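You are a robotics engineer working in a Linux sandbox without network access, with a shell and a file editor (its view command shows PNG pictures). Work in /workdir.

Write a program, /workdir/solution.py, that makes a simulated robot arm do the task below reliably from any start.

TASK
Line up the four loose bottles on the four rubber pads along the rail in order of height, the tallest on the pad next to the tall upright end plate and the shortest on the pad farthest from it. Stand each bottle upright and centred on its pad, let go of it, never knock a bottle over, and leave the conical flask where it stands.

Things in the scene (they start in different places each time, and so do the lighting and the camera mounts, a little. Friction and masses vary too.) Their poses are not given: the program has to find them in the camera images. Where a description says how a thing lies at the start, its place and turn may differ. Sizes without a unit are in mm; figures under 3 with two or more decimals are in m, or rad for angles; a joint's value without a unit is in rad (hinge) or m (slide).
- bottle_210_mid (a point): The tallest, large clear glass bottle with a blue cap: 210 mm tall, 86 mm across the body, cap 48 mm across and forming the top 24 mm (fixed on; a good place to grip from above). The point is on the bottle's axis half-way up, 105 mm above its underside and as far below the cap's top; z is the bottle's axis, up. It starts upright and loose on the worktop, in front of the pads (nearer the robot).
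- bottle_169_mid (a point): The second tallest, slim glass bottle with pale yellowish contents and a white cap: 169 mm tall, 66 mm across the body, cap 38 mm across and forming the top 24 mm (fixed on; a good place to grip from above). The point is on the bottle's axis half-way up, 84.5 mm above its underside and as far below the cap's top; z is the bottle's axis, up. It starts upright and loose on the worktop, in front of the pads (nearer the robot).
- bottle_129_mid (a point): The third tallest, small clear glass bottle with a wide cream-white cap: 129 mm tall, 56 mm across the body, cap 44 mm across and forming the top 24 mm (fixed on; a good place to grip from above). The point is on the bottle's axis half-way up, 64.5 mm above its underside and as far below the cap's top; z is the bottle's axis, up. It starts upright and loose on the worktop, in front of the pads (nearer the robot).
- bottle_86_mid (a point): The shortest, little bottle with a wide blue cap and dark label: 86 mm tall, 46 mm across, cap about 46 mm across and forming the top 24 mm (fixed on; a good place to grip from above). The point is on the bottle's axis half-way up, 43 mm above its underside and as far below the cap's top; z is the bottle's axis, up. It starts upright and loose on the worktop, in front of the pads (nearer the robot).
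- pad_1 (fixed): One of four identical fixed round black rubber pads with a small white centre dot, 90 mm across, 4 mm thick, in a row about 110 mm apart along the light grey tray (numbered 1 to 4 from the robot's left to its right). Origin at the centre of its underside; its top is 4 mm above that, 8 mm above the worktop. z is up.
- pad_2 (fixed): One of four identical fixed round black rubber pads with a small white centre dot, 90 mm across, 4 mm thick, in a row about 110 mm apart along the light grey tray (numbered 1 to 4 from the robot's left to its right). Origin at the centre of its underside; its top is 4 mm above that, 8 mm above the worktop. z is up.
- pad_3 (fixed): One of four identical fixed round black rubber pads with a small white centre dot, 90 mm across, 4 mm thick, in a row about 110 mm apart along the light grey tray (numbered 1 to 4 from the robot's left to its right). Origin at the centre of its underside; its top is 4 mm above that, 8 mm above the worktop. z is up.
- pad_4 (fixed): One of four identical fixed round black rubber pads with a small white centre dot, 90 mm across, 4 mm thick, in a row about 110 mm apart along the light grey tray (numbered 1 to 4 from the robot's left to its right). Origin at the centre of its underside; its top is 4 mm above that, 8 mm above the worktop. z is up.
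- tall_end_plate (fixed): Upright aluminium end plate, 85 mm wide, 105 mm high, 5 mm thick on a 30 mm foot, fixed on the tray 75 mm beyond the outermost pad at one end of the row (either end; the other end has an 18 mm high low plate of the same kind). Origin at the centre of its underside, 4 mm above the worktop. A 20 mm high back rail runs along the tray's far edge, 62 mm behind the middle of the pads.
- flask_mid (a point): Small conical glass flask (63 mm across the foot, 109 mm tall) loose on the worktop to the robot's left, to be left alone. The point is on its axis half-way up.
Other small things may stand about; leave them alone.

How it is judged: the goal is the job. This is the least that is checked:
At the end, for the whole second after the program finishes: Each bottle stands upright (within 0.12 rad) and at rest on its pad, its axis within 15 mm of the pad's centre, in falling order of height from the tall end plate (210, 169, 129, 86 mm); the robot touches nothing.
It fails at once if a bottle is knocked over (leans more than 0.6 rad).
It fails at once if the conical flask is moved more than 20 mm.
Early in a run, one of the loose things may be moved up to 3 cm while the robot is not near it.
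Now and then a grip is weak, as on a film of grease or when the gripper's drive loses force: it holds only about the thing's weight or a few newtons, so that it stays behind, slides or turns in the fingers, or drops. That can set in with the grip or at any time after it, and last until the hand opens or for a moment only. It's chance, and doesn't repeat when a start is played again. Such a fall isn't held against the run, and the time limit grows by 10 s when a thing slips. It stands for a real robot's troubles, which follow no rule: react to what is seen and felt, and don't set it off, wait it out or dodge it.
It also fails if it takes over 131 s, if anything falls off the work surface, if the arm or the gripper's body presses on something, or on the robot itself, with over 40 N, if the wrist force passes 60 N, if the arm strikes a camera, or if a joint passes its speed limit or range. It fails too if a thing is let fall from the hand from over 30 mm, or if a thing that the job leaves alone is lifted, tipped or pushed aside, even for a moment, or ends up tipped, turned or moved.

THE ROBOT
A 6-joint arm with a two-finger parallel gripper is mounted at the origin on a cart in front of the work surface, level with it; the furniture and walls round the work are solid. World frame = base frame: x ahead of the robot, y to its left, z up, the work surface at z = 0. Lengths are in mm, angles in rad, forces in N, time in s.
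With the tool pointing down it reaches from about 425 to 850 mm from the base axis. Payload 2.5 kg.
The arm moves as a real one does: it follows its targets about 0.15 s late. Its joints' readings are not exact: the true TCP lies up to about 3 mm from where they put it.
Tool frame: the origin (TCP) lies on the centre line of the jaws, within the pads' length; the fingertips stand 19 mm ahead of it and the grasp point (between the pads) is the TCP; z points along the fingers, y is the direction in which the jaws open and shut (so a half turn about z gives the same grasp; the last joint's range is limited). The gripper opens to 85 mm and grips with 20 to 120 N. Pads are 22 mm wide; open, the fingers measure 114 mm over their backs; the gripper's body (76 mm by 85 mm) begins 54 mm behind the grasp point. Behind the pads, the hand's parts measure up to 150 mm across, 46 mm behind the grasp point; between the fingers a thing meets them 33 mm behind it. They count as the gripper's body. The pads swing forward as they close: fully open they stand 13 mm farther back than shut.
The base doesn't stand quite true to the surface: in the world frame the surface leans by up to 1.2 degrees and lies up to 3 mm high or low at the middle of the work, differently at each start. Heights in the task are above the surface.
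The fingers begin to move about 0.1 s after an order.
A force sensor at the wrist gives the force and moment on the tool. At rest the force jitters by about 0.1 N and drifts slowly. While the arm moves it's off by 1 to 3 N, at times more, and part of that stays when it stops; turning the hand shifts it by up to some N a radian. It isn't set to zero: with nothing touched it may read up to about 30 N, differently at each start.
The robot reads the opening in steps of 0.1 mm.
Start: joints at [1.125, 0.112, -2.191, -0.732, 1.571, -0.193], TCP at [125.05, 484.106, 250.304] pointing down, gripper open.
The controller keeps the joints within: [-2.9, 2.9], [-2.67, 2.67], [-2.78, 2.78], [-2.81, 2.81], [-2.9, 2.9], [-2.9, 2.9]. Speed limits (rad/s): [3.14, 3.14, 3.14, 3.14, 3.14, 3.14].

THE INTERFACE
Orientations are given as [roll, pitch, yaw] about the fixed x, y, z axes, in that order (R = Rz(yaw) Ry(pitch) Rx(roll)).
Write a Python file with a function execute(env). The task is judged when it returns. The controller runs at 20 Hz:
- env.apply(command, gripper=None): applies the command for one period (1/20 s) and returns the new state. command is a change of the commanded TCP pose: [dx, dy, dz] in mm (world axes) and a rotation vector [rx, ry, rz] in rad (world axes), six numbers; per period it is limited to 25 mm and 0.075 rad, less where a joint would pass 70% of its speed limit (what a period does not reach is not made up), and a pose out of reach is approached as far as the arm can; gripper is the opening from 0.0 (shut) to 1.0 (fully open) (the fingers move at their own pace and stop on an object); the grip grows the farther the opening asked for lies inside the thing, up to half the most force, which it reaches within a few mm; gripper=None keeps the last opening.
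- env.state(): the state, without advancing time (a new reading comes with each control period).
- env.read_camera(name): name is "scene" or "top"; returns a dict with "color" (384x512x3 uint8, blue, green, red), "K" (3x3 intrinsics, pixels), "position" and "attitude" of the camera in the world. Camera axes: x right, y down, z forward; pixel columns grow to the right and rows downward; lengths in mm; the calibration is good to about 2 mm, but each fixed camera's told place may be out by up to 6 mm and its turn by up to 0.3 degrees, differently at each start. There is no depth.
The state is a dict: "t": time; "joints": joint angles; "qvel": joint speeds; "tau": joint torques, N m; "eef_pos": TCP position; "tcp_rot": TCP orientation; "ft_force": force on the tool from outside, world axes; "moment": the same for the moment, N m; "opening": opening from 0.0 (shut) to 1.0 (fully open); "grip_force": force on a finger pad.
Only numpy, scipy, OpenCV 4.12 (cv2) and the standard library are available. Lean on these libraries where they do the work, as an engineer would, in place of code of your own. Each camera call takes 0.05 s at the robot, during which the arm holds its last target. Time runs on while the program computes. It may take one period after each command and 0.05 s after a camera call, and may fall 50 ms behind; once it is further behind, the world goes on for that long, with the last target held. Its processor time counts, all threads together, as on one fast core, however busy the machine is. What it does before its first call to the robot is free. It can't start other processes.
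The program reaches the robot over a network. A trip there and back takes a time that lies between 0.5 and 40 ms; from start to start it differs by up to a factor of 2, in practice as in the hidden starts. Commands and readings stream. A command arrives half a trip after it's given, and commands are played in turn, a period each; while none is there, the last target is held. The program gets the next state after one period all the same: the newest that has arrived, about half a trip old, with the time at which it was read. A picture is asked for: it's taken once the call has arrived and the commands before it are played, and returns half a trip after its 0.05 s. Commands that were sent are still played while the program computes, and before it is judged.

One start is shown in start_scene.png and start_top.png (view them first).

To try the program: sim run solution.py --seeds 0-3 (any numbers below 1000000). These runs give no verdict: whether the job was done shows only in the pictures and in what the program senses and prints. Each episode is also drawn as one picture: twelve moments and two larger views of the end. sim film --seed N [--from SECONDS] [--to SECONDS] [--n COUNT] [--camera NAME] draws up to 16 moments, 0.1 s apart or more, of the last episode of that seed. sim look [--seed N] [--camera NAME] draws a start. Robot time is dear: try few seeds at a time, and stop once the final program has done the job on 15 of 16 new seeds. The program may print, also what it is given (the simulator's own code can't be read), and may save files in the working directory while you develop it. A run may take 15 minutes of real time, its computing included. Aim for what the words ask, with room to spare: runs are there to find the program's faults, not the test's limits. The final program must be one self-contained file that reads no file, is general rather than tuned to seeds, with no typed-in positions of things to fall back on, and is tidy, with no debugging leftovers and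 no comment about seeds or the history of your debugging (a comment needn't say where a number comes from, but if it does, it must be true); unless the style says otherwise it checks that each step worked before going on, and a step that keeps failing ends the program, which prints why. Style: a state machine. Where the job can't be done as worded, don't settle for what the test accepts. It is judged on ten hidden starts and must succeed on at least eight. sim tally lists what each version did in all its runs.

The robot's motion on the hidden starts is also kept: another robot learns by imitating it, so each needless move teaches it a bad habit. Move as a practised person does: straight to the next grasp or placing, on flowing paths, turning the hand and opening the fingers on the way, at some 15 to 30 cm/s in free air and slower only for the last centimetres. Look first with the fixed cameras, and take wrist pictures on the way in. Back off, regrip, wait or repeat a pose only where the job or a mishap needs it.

View /workdir/start_scene.png

View /workdir/start_top.png

```bash
cd /workdir; ls -la; sim --help; sim run --help; sim look --help; sim film --help; nproc; python3 -c "import sys;print(sys.version)"; python3 -c "import matplotlib"
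```

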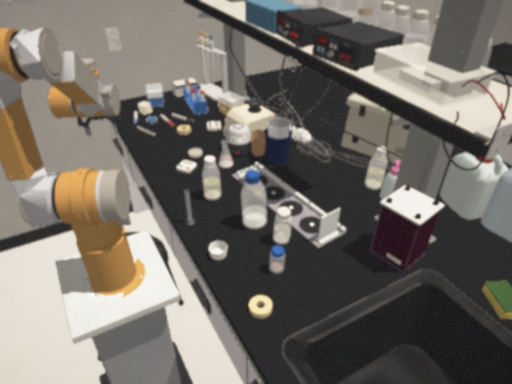

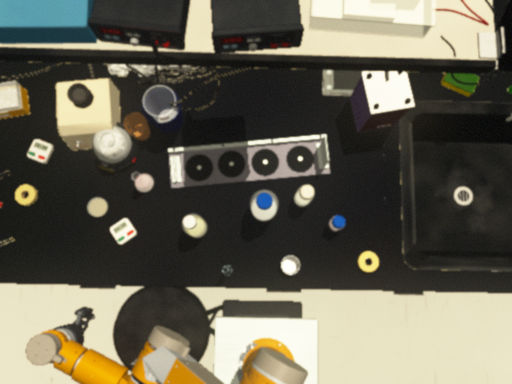

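```text
total 620
drwxr-xr-x  3 agent agent   4096 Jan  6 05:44 .
drwxr-xr-x 23 root  root    4096 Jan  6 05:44 ..
drwxr-xr-x  2 agent agent   4096 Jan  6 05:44 pics
-rw-r--r--  1 agent agent 316275 Jan  1  1970 start_scene.png
-rw-r--r--  1 agent agent 300568 Jan  1  1970 start_top.png
usage: sim [-h] {run,look,film,tally} ...

positional arguments:
  {run,look,film,tally}

options:
  -h, --help            show this help message and exit
usage: sim run [-h] [--seeds SEEDS] [--film] program

positional arguments:
  program

options:
  -h, --help     show this help message and exit
  --seeds SEEDS
  --film
usage: sim look [-h] [--seed SEED] [--camera CAMERA]

options:
  -h, --help       show this help message and exit
  --seed SEED
  --camera CAMERA
usage: sim film [-h] [--seed SEED] [--from START] [--to STOP] [--n N]
                [--camera CAMERA]

options:
  -h, --help       show this help message and exit
  --seed SEED
  --from START
  --to STOP
  --n N
  --camera CAMERA
4
3.13.15 (main, Aug  5 2026, 12:25:43) [GCC 15.3.0]
Traceback (most recent call last):
  File "<string>", line 1, in <module>
    import matplotlib
ModuleNotFoundError: No module named 'matplotlib'
```

```bash
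cd /workdir; mkdir -p dev data; cat > dev/cap.py <<'E'
import numpy as np, pickle, os, time
def execute(env):
    s=env.state(); print(s)
    d={'state':s}
    for n in ('scene','top'):
        d[n]=[env.read_camera(n) for i in range(3)]
        print(n,{k:v for k,v in d[n][0].items() if k!='color'})
    k=len([f for f in os.listdir('/workdir/data') if f.startswith('cap')])
    pickle.dump(d,open('/workdir/data/cap%03d.pkl'%k,'wb'))
E
time sim run dev/cap.py --seeds 0-1; ls data pics; time sim look --seed 2; sim look --seed 3 --camera top; ls pics; sim tally
```

```text
seed 0: ran (1.69 s)
  peaks (forces smoothed over 0.04 s; joint_speed as a share of its limit): {'wrist_N': 0.03, 'joint_speed': 0.0}
  printed:
    {'t': 0.0, 'joints': array([ 1.12548939,  0.11151926, -2.19105935, -0.72716674,  1.5708258 ,
           -0.19252949]), 'qvel': array([ 0.00068688, -0.00065601, -0.00076199,  0.0005222 , -0.00044231,
            0.00027218]), 'tau': array([-7.92142450e-03, -3.06399069e+01,  2.21851739e+01, -5.83814931e+00,
           -1.14539823e-02,  3.56388074e-03]), 'eef_pos': array([124.62080107, 483.20647861, 249.24065119]), 'tcp_rot': array([-3.14068057,  0.00452463,  1.31802087]), 'ft_force': array([  3.12714895,   6.04606565, -10.12943603]), 'moment': array([ 0.15925129, -0.19121183, -0.06445201]), 'grip_force': 0.0, 'opening': 1.000046838407494}
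    scene {'K': array([[400.18289181,   0.        , 256.72284982],
           [  0.        , 400.18289181, 192.97583618],
           [  0.        ,   0.        ,   1.        ]]), 'position': array([ -15.53989268, -965.27611376,  910.17476678]), 'attitude': array([-2.20375464,  0.03248785, -0.49988688])}
    top {'K': array([[492.56533692,   0.        , 261.88166713],
           [  0.        , 492.56533692, 192.0673822 ],
           [  0.        ,   0.        ,   1.        ]]), 'position': array([ 270.38501775,   37.93781141, 1581.80716587]), 'attitude': array([-2.97490202,  0.00903736, -1.56819195])}
seed 1: ran (1.72 s)
  peaks (forces smoothed over 0.04 s; joint_speed as a share of its limit): {'wrist_N': 0.03, 'joint_speed': 0.0}
  printed:
    {'t': 0.0, 'joints': array([ 1.12562651,  0.11153034, -2.19808857, -0.72723249,  1.57085585,
           -0.19249291]), 'qvel': array([ 8.41479895e-06, -1.76345254e-04, -4.33239760e-04, -5.06803285e-04,
            1.46716003e-03,  8.47558867e-04]), 'tau': array([-4.61262457e-01, -3.00189348e+01,  1.97636505e+01, -5.79091648e+00,
           -7.76833679e-03,  8.29463804e-03]), 'eef_pos': array([123.2893847 , 480.58677942, 246.09464031]), 'tcp_rot': array([-3.13931687,  0.01136463,  1.31813201]), 'ft_force': array([ 0.91021826, -5.73844764, -2.61132558]), 'moment': array([-0.06277344,  0.02109591, -0.06095921]), 'grip_force': 0.0, 'opening': 1.000046838407494}
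    scene {'K': array([[400.18289181,   0.        , 256.72284982],
           [  0.        , 400.18289181, 192.97583618],
           [  0.        ,   0.        ,   1.        ]]), 'position': array([  15.64791168, -935.68516097,  930.33949168]), 'attitude': array([-2.21984733,  0.01652202, -0.49605659])}
    top {'K': array([[492.56533692,   0.        , 261.88166713],
           [  0.        , 492.56533692, 192.0673822 ],
           [  0.        ,   0.        ,   1.        ]]), 'position': array([ 295.71786948,   46.5811863 , 1578.09175755]), 'attitude': array([-3.01248262, -0.0040363 , -1.58986255])}
2 run
data:
cap000.pkl
cap001.pkl

pics:
picture: /workdir/pics/look_1.png
picture: /workdir/pics/look_2.png
look_1.png
look_2.png
version 1, dev/cap.py: 2 runs, on seeds 0-1; peak wrist force 0 N, highest fall 0 mm, largest shift of a thing to be left alone 0 mm
The program as it stands hasn't run.

real	0m6.660s
user	0m0.015s
sys	0m0.011s

real	0m2.387s
user	0m0.028s
sys	0m0.000s
```

```bash
cd /workdir; cat > dev/v.py <<'E'
import pickle,cv2,numpy as np,sys
for k in map(int,sys.argv[1:]):
    d=pickle.load(open('data/cap%03d.pkl'%k,'rb'))
    a=d['top'][0]['color'][90:300,110:400]; b=d['scene'][0]['color'][110:320,130:420]
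    cv2.imwrite('pics/v%d.png'%k,cv2.resize(np.vstack([a,b]),None,fx=4,fy=4,interpolation=cv2.INTER_CUBIC))
    print(np.std(d['top'][0]['color'].astype(float)-d['top'][1]['color'])/1.414)
E
python3 dev/v.py 0 1
```

View /workdir/pics/v0.png

View /workdir/pics/v1.png

View /workdir/pics/look_1.png

View /workdir/pics/look_2.png

```text
1.883714650519579
1.8395059326837382
```

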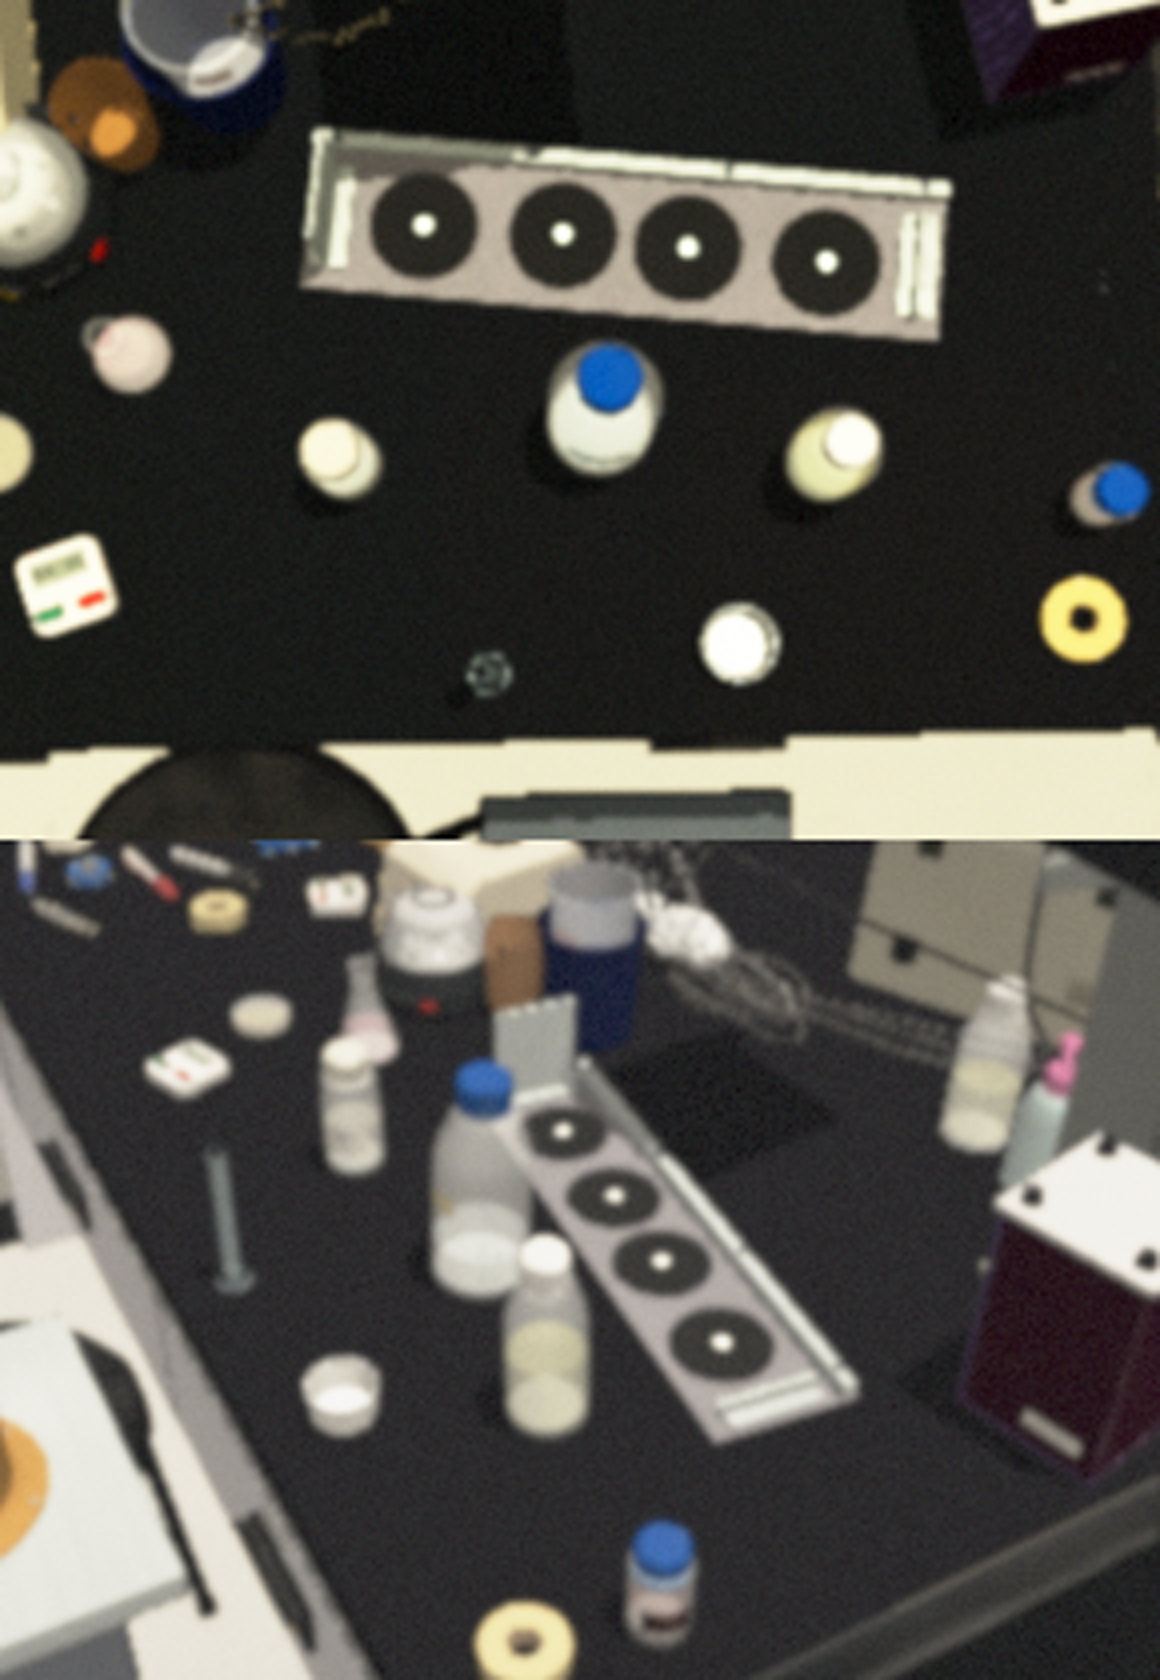

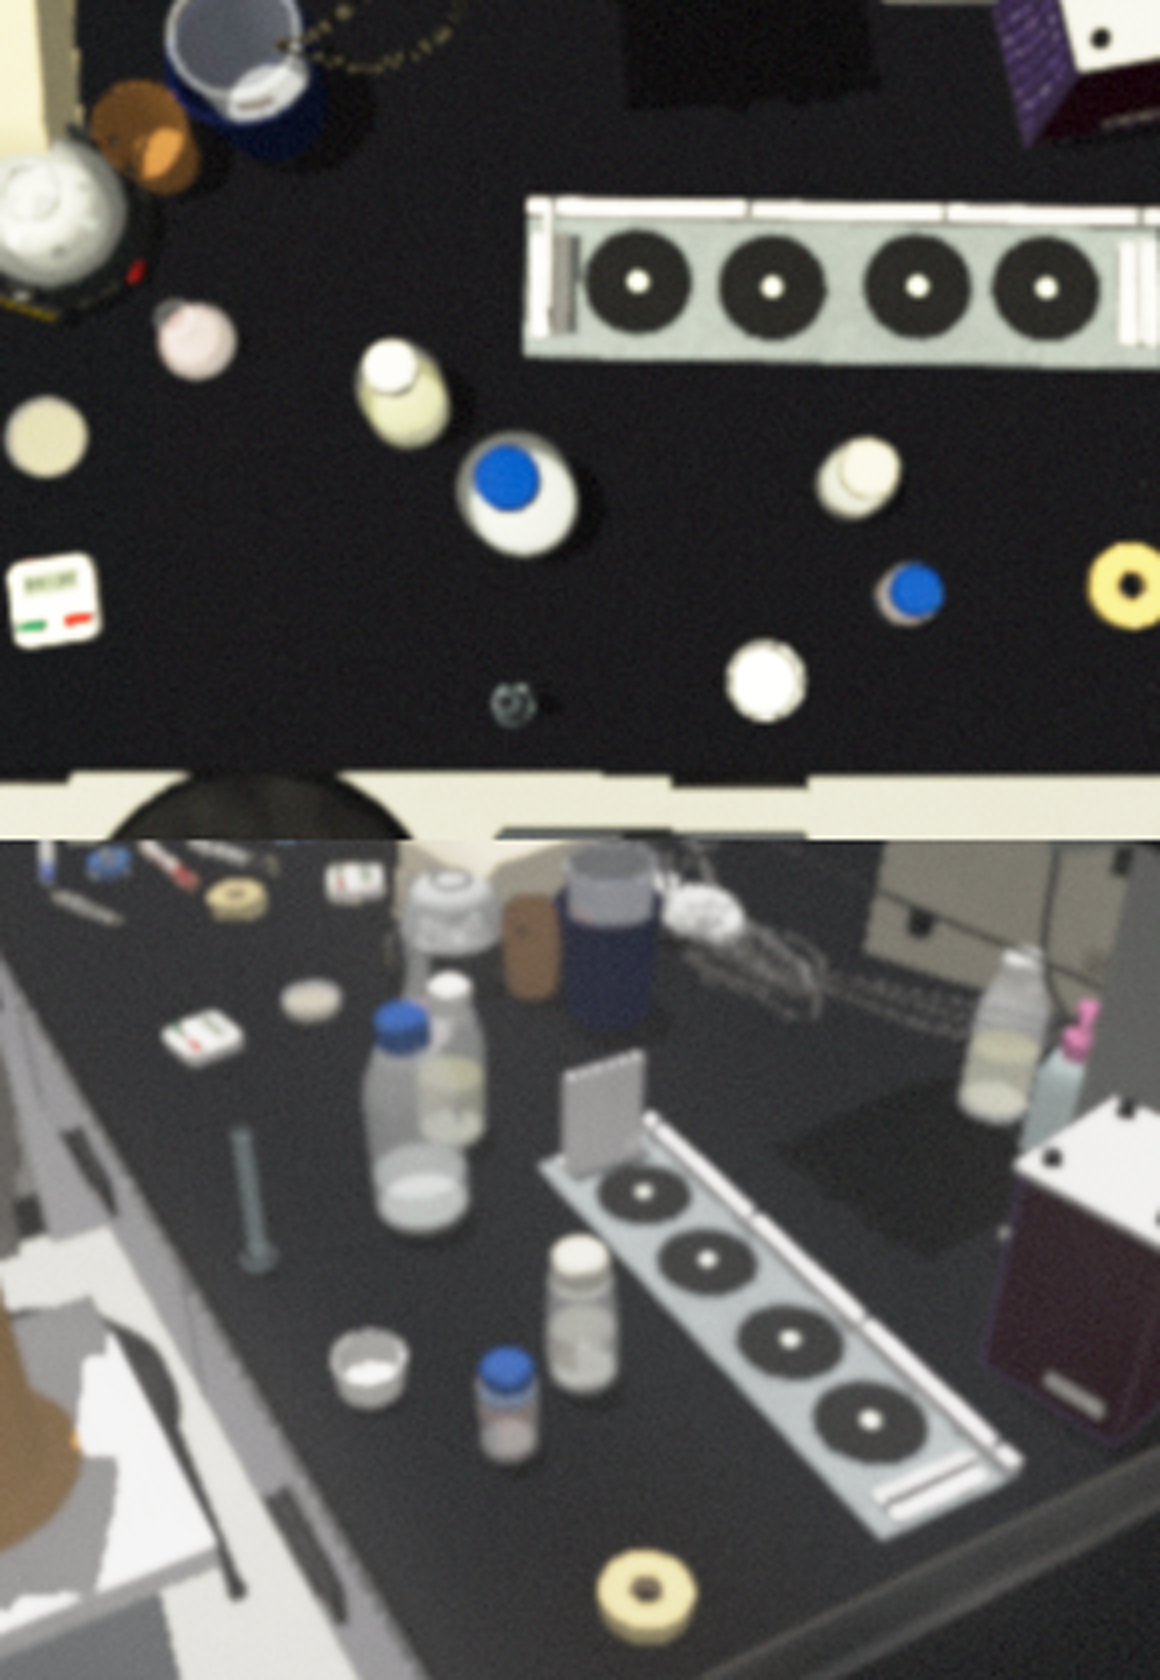

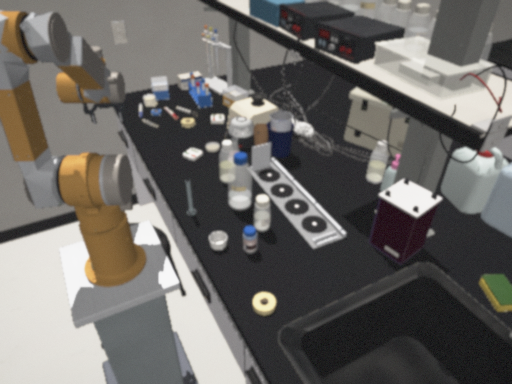

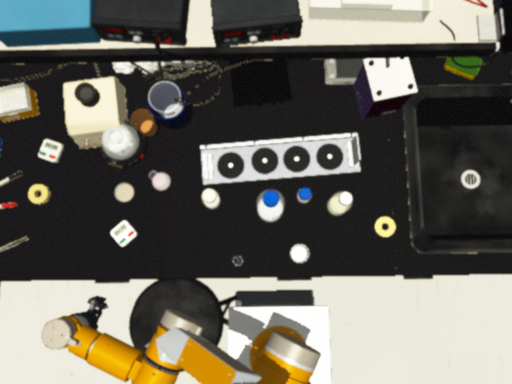

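```bash
cd /workdir; sed -i 's/; print(s)//; /print(n/d; s/range(3)/range(2)/' dev/cap.py; sim run dev/cap.py --seeds 2-19 | grep -c ran; cat > dev/m.py <<'E'
import pickle,cv2,numpy as np,sys
D=[pickle.load(open('data/cap%03d.pkl'%k,'rb')) for k in range(20)]
for n,sl in (('top',np.s_[100:300,110:410]),('scene',np.s_[110:320,140:400])):
    t=[d[n][0]['color'][sl] for d in D]
    im=np.vstack([np.hstack(t[i:i+4]) for i in range(0,20,4)])
    cv2.imwrite('pics/m_%s.png'%n,cv2.resize(im,None,fx=1.6,fy=1.6,interpolation=cv2.INTER_CUBIC))
for d in D: print(d['top'][0]['position'].round(),d['top'][0]['attitude'].round(3),d['scene'][0]['position'].round(),d['scene'][0]['K'][0],d['state']['eef_pos'].round(1))
E
python3 dev/m.py
```

View /workdir/pics/m_top.png

View /workdir/pics/m_scene.png

```text
18
[ 296.   47. 1578.] [-3.012 -0.004 -1.59 ] [  16. -936.  930.] [400.18289181   0.         256.72284982] [123.3 480.6 246.1]
[ 270.   38. 1582.] [-2.975  0.009 -1.568] [ -16. -965.  910.] [400.18289181   0.         256.72284982] [124.6 483.2 249.2]
[ 239.   28. 1591.] [-2.97   0.01  -1.583] [ -29. -949.  913.] [400.18289181   0.         256.72284982] [124.6 482.9 246.8]
[ 250.   15. 1602.] [-2.975  0.021 -1.6  ] [ -24. -968.  911.] [400.18289181   0.         256.72284982] [124.5 482.9 246.8]
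[ 247.   16. 1600.] [-2.969  0.017 -1.59 ] [  -9. -943.  902.] [400.18289181   0.         256.72284982] [124.6 483.2 249.2]
[ 290.   49. 1577.] [-2.985 -0.006 -1.603] [   7. -930.  955.] [400.18289181   0.         256.72284982] [124.6 483.2 249.2]
[ 277.   19. 1608.] [-2.995  0.004 -1.547] [  15. -931.  950.] [400.18289181   0.         256.72284982] [123.1 480.2 243.6]
[ 256.   28. 1570.] [-2.979 -0.005 -1.587] [ -38. -963.  896.] [400.18289181   0.         256.72284982] [124.5 482.9 246.8]
[ 256.   52. 1594.] [-2.972 -0.01  -1.599] [ -24. -934.  944.] [400.18289181   0.         256.72284982] [124.6 483.2 249.2]
[ 281.   27. 1610.] [-2.994 -0.    -1.6  ] [ -17. -941.  919.] [400.18289181   0.         256.72284982] [123.3 480.6 246.1]
[ 265.   50. 1601.] [-2.978  0.003 -1.561] [  -7. -916.  932.] [400.18289181   0.         256.72284982] [123.3 480.6 246.1]
[ 235.   52. 1568.] [-2.952 -0.008 -1.561] [ -36. -925.  939.] [400.18289181   0.         256.72284982] [123.4 480.6 246.1]
[ 230.   51. 1602.] [-2.959 -0.014 -1.547] [ -12. -931.  938.] [400.18289181   0.         256.72284982] [124.5 482.9 246.8]
[ 231.   51. 1570.] [-2.949e+00  2.000e-03 -1.592e+00] [ -19. -933.  919.] [400.18289181   0.         256.72284982] [124.5 482.9 246.8]
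[ 288.   21. 1584.] [-3.003  0.021 -1.59 ] [  -1. -942.  921.] [400.18289181   0.         256.72284982] [123.1 480.2 243.6]
[ 249.   52. 1607.] [-2.978 -0.006 -1.574] [ -16. -952.  948.] [400.18289181   0.         256.72284982] [123.3 480.6 246.1]
[ 260.   27. 1570.] [-2.988  0.015 -1.591] [ -12. -963.  906.] [400.18289181   0.         256.72284982] [123.4 480.6 246.1]
[ 244.    4. 1568.] [-2.967  0.03  -1.576] [ -38. -956.  896.] [400.18289181   0.         256.72284982] [123.4 480.6 246.1]
[ 214.   26. 1595.] [-2.949  0.02  -1.578] [ -25. -945.  928.] [400.18289181   0.         256.72284982] [123.4 480.6 246.1]
[ 233.   18. 1597.] [-2.957  0.018 -1.588] [ -22. -969.  919.] [400.18289181   0.         256.72284982] [124.5 482.9 246.8]
```

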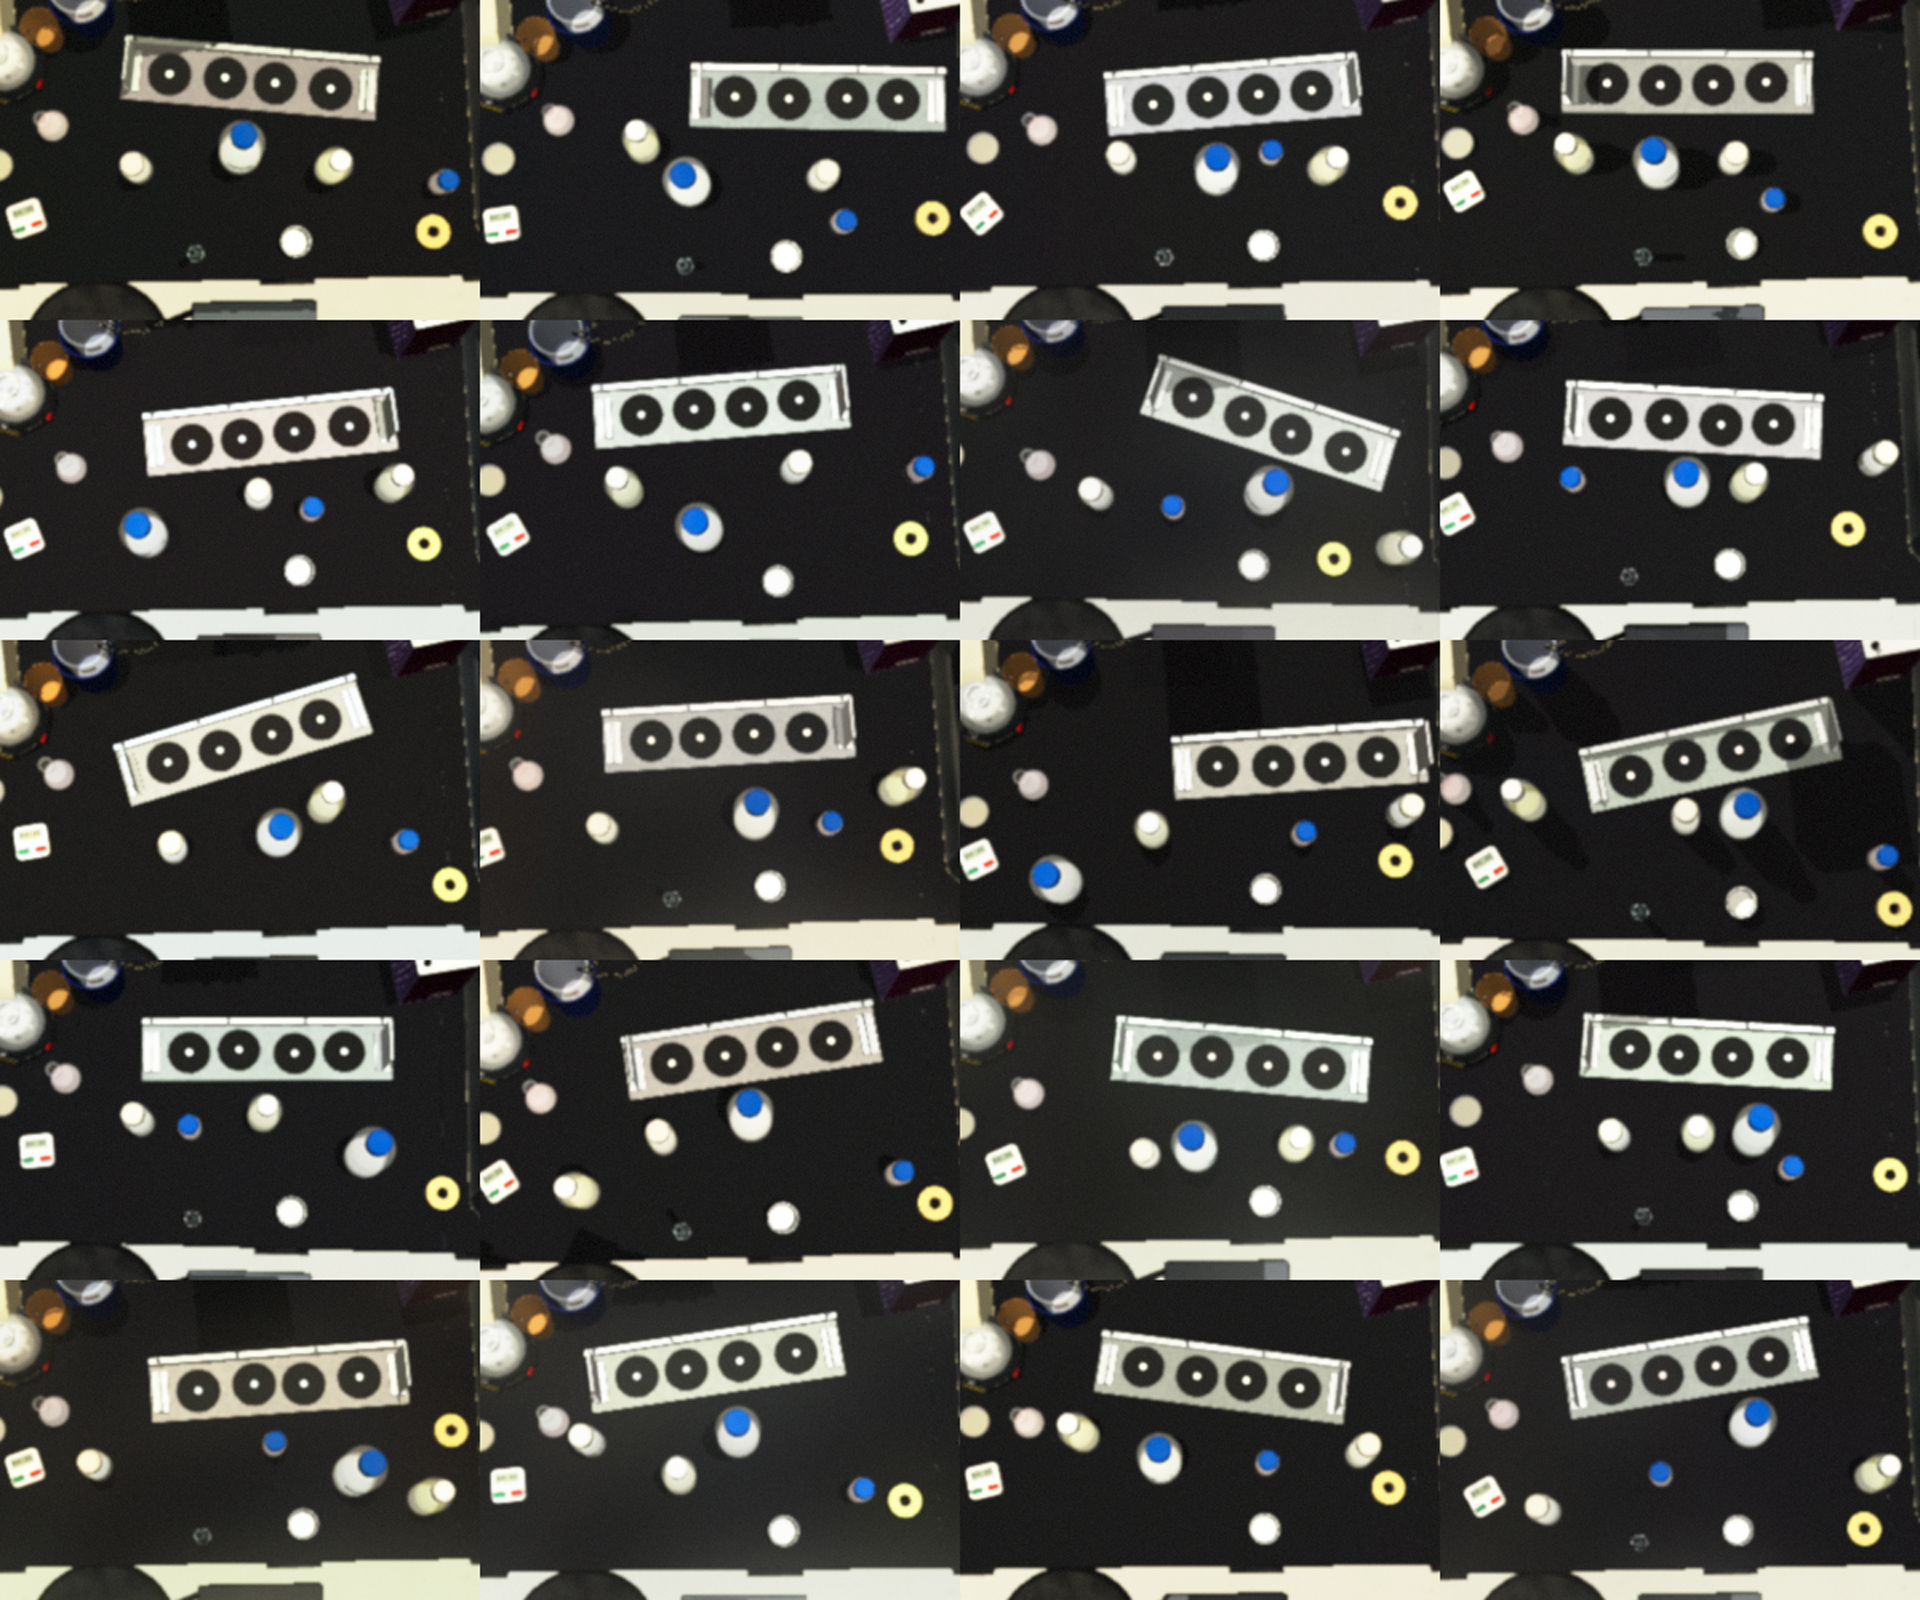

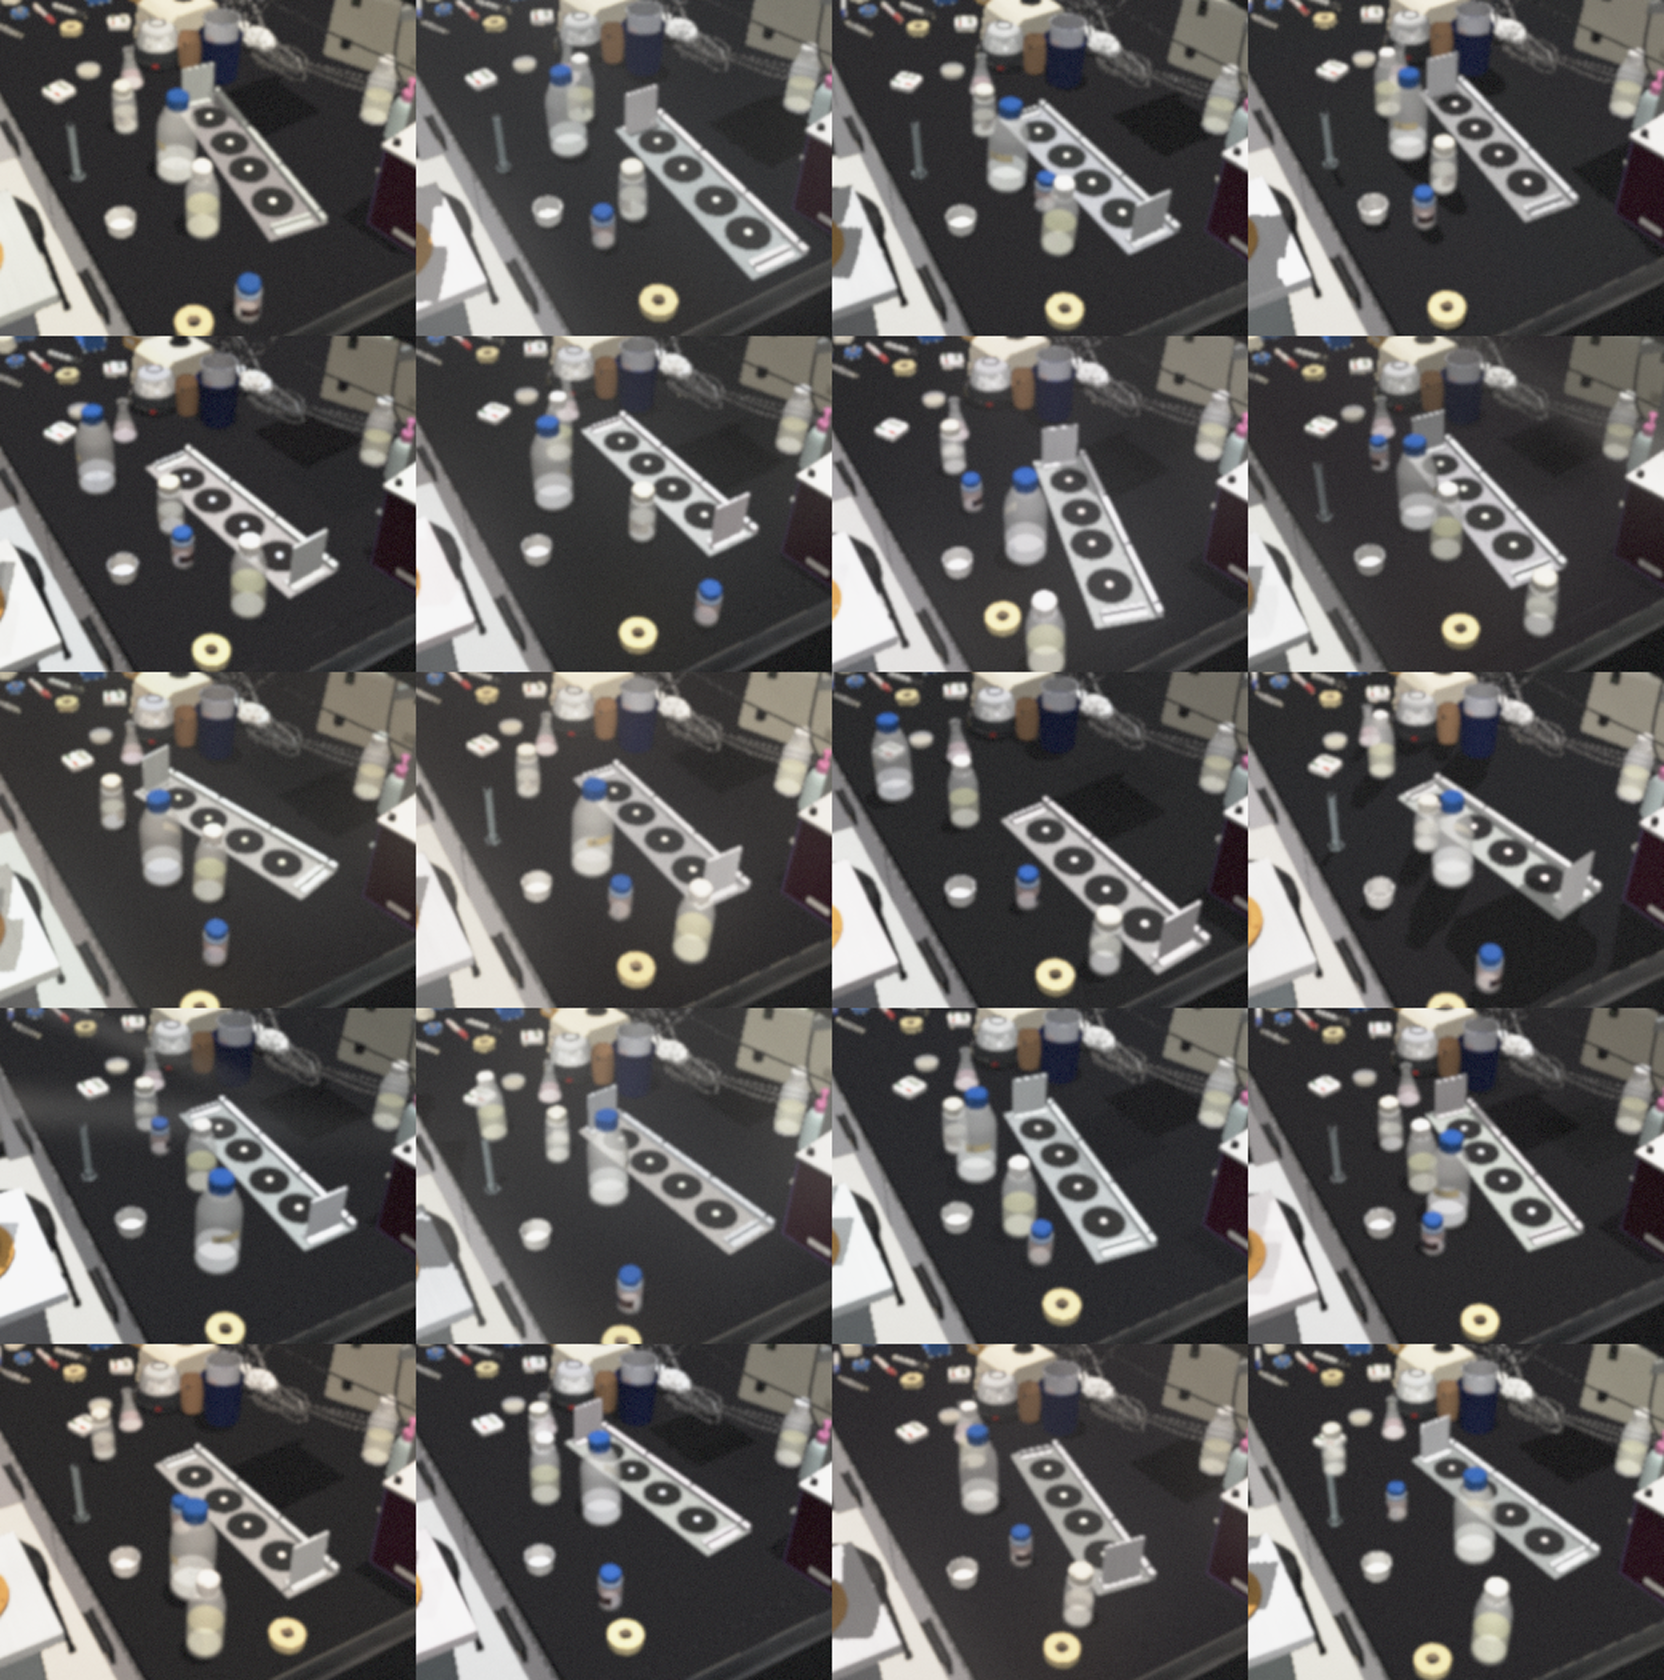

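```bash
cd /workdir; cat > dev/c.py <<'E'
import pickle,cv2,numpy as np
from scipy.spatial.transform import Rotation as Ro
def load(k): return pickle.load(open('/workdir/data/cap%03d.pkl'%k,'rb'))
class Cam:
    def __init__(s,c): s.K=c['K'];s.p=c['position'];s.R=Ro.from_euler('xyz',c['attitude']).as_matrix();s.im=c['color']
    def proj(s,P):
        q=(np.asarray(P,float)-s.p)@s.R@s.K.T; return q[...,:2]/q[...,2:]
    def back(s,uv,z):
        d=s.R@np.linalg.solve(s.K,[uv[0],uv[1],1]); return s.p+d*(z-s.p[2])/d[2]
E
cat > dev/t.py <<'E'
from c import *
d=load(0)
a=np.hstack([d['top'][0]['color'],d['scene'][0]['color']])
cv2.imwrite('../pics/t.png',cv2.resize(a,None,fx=2,fy=2,interpolation=cv2.INTER_CUBIC))
ims=[]
for k,(x,y) in [(4,(198,181)),(6,(272,298)),(10,(312,277)),(5,(319,277)),(10,(222,183)),(19,(292,285))]:
    d=load(k);im=(d['scene'][0]['color'].astype(float)+d['scene'][1]['color'])/2
    ims.append(cv2.resize(im[y-36:y+36,x-22:x+22],None,fx=7,fy=7,interpolation=cv2.INTER_CUBIC))
cv2.imwrite('../pics/t2.png',np.hstack(ims).clip(0,255).astype('uint8'))
E
cd dev; python3 t.py
```

View /workdir/pics/t.png

View /workdir/pics/t2.png

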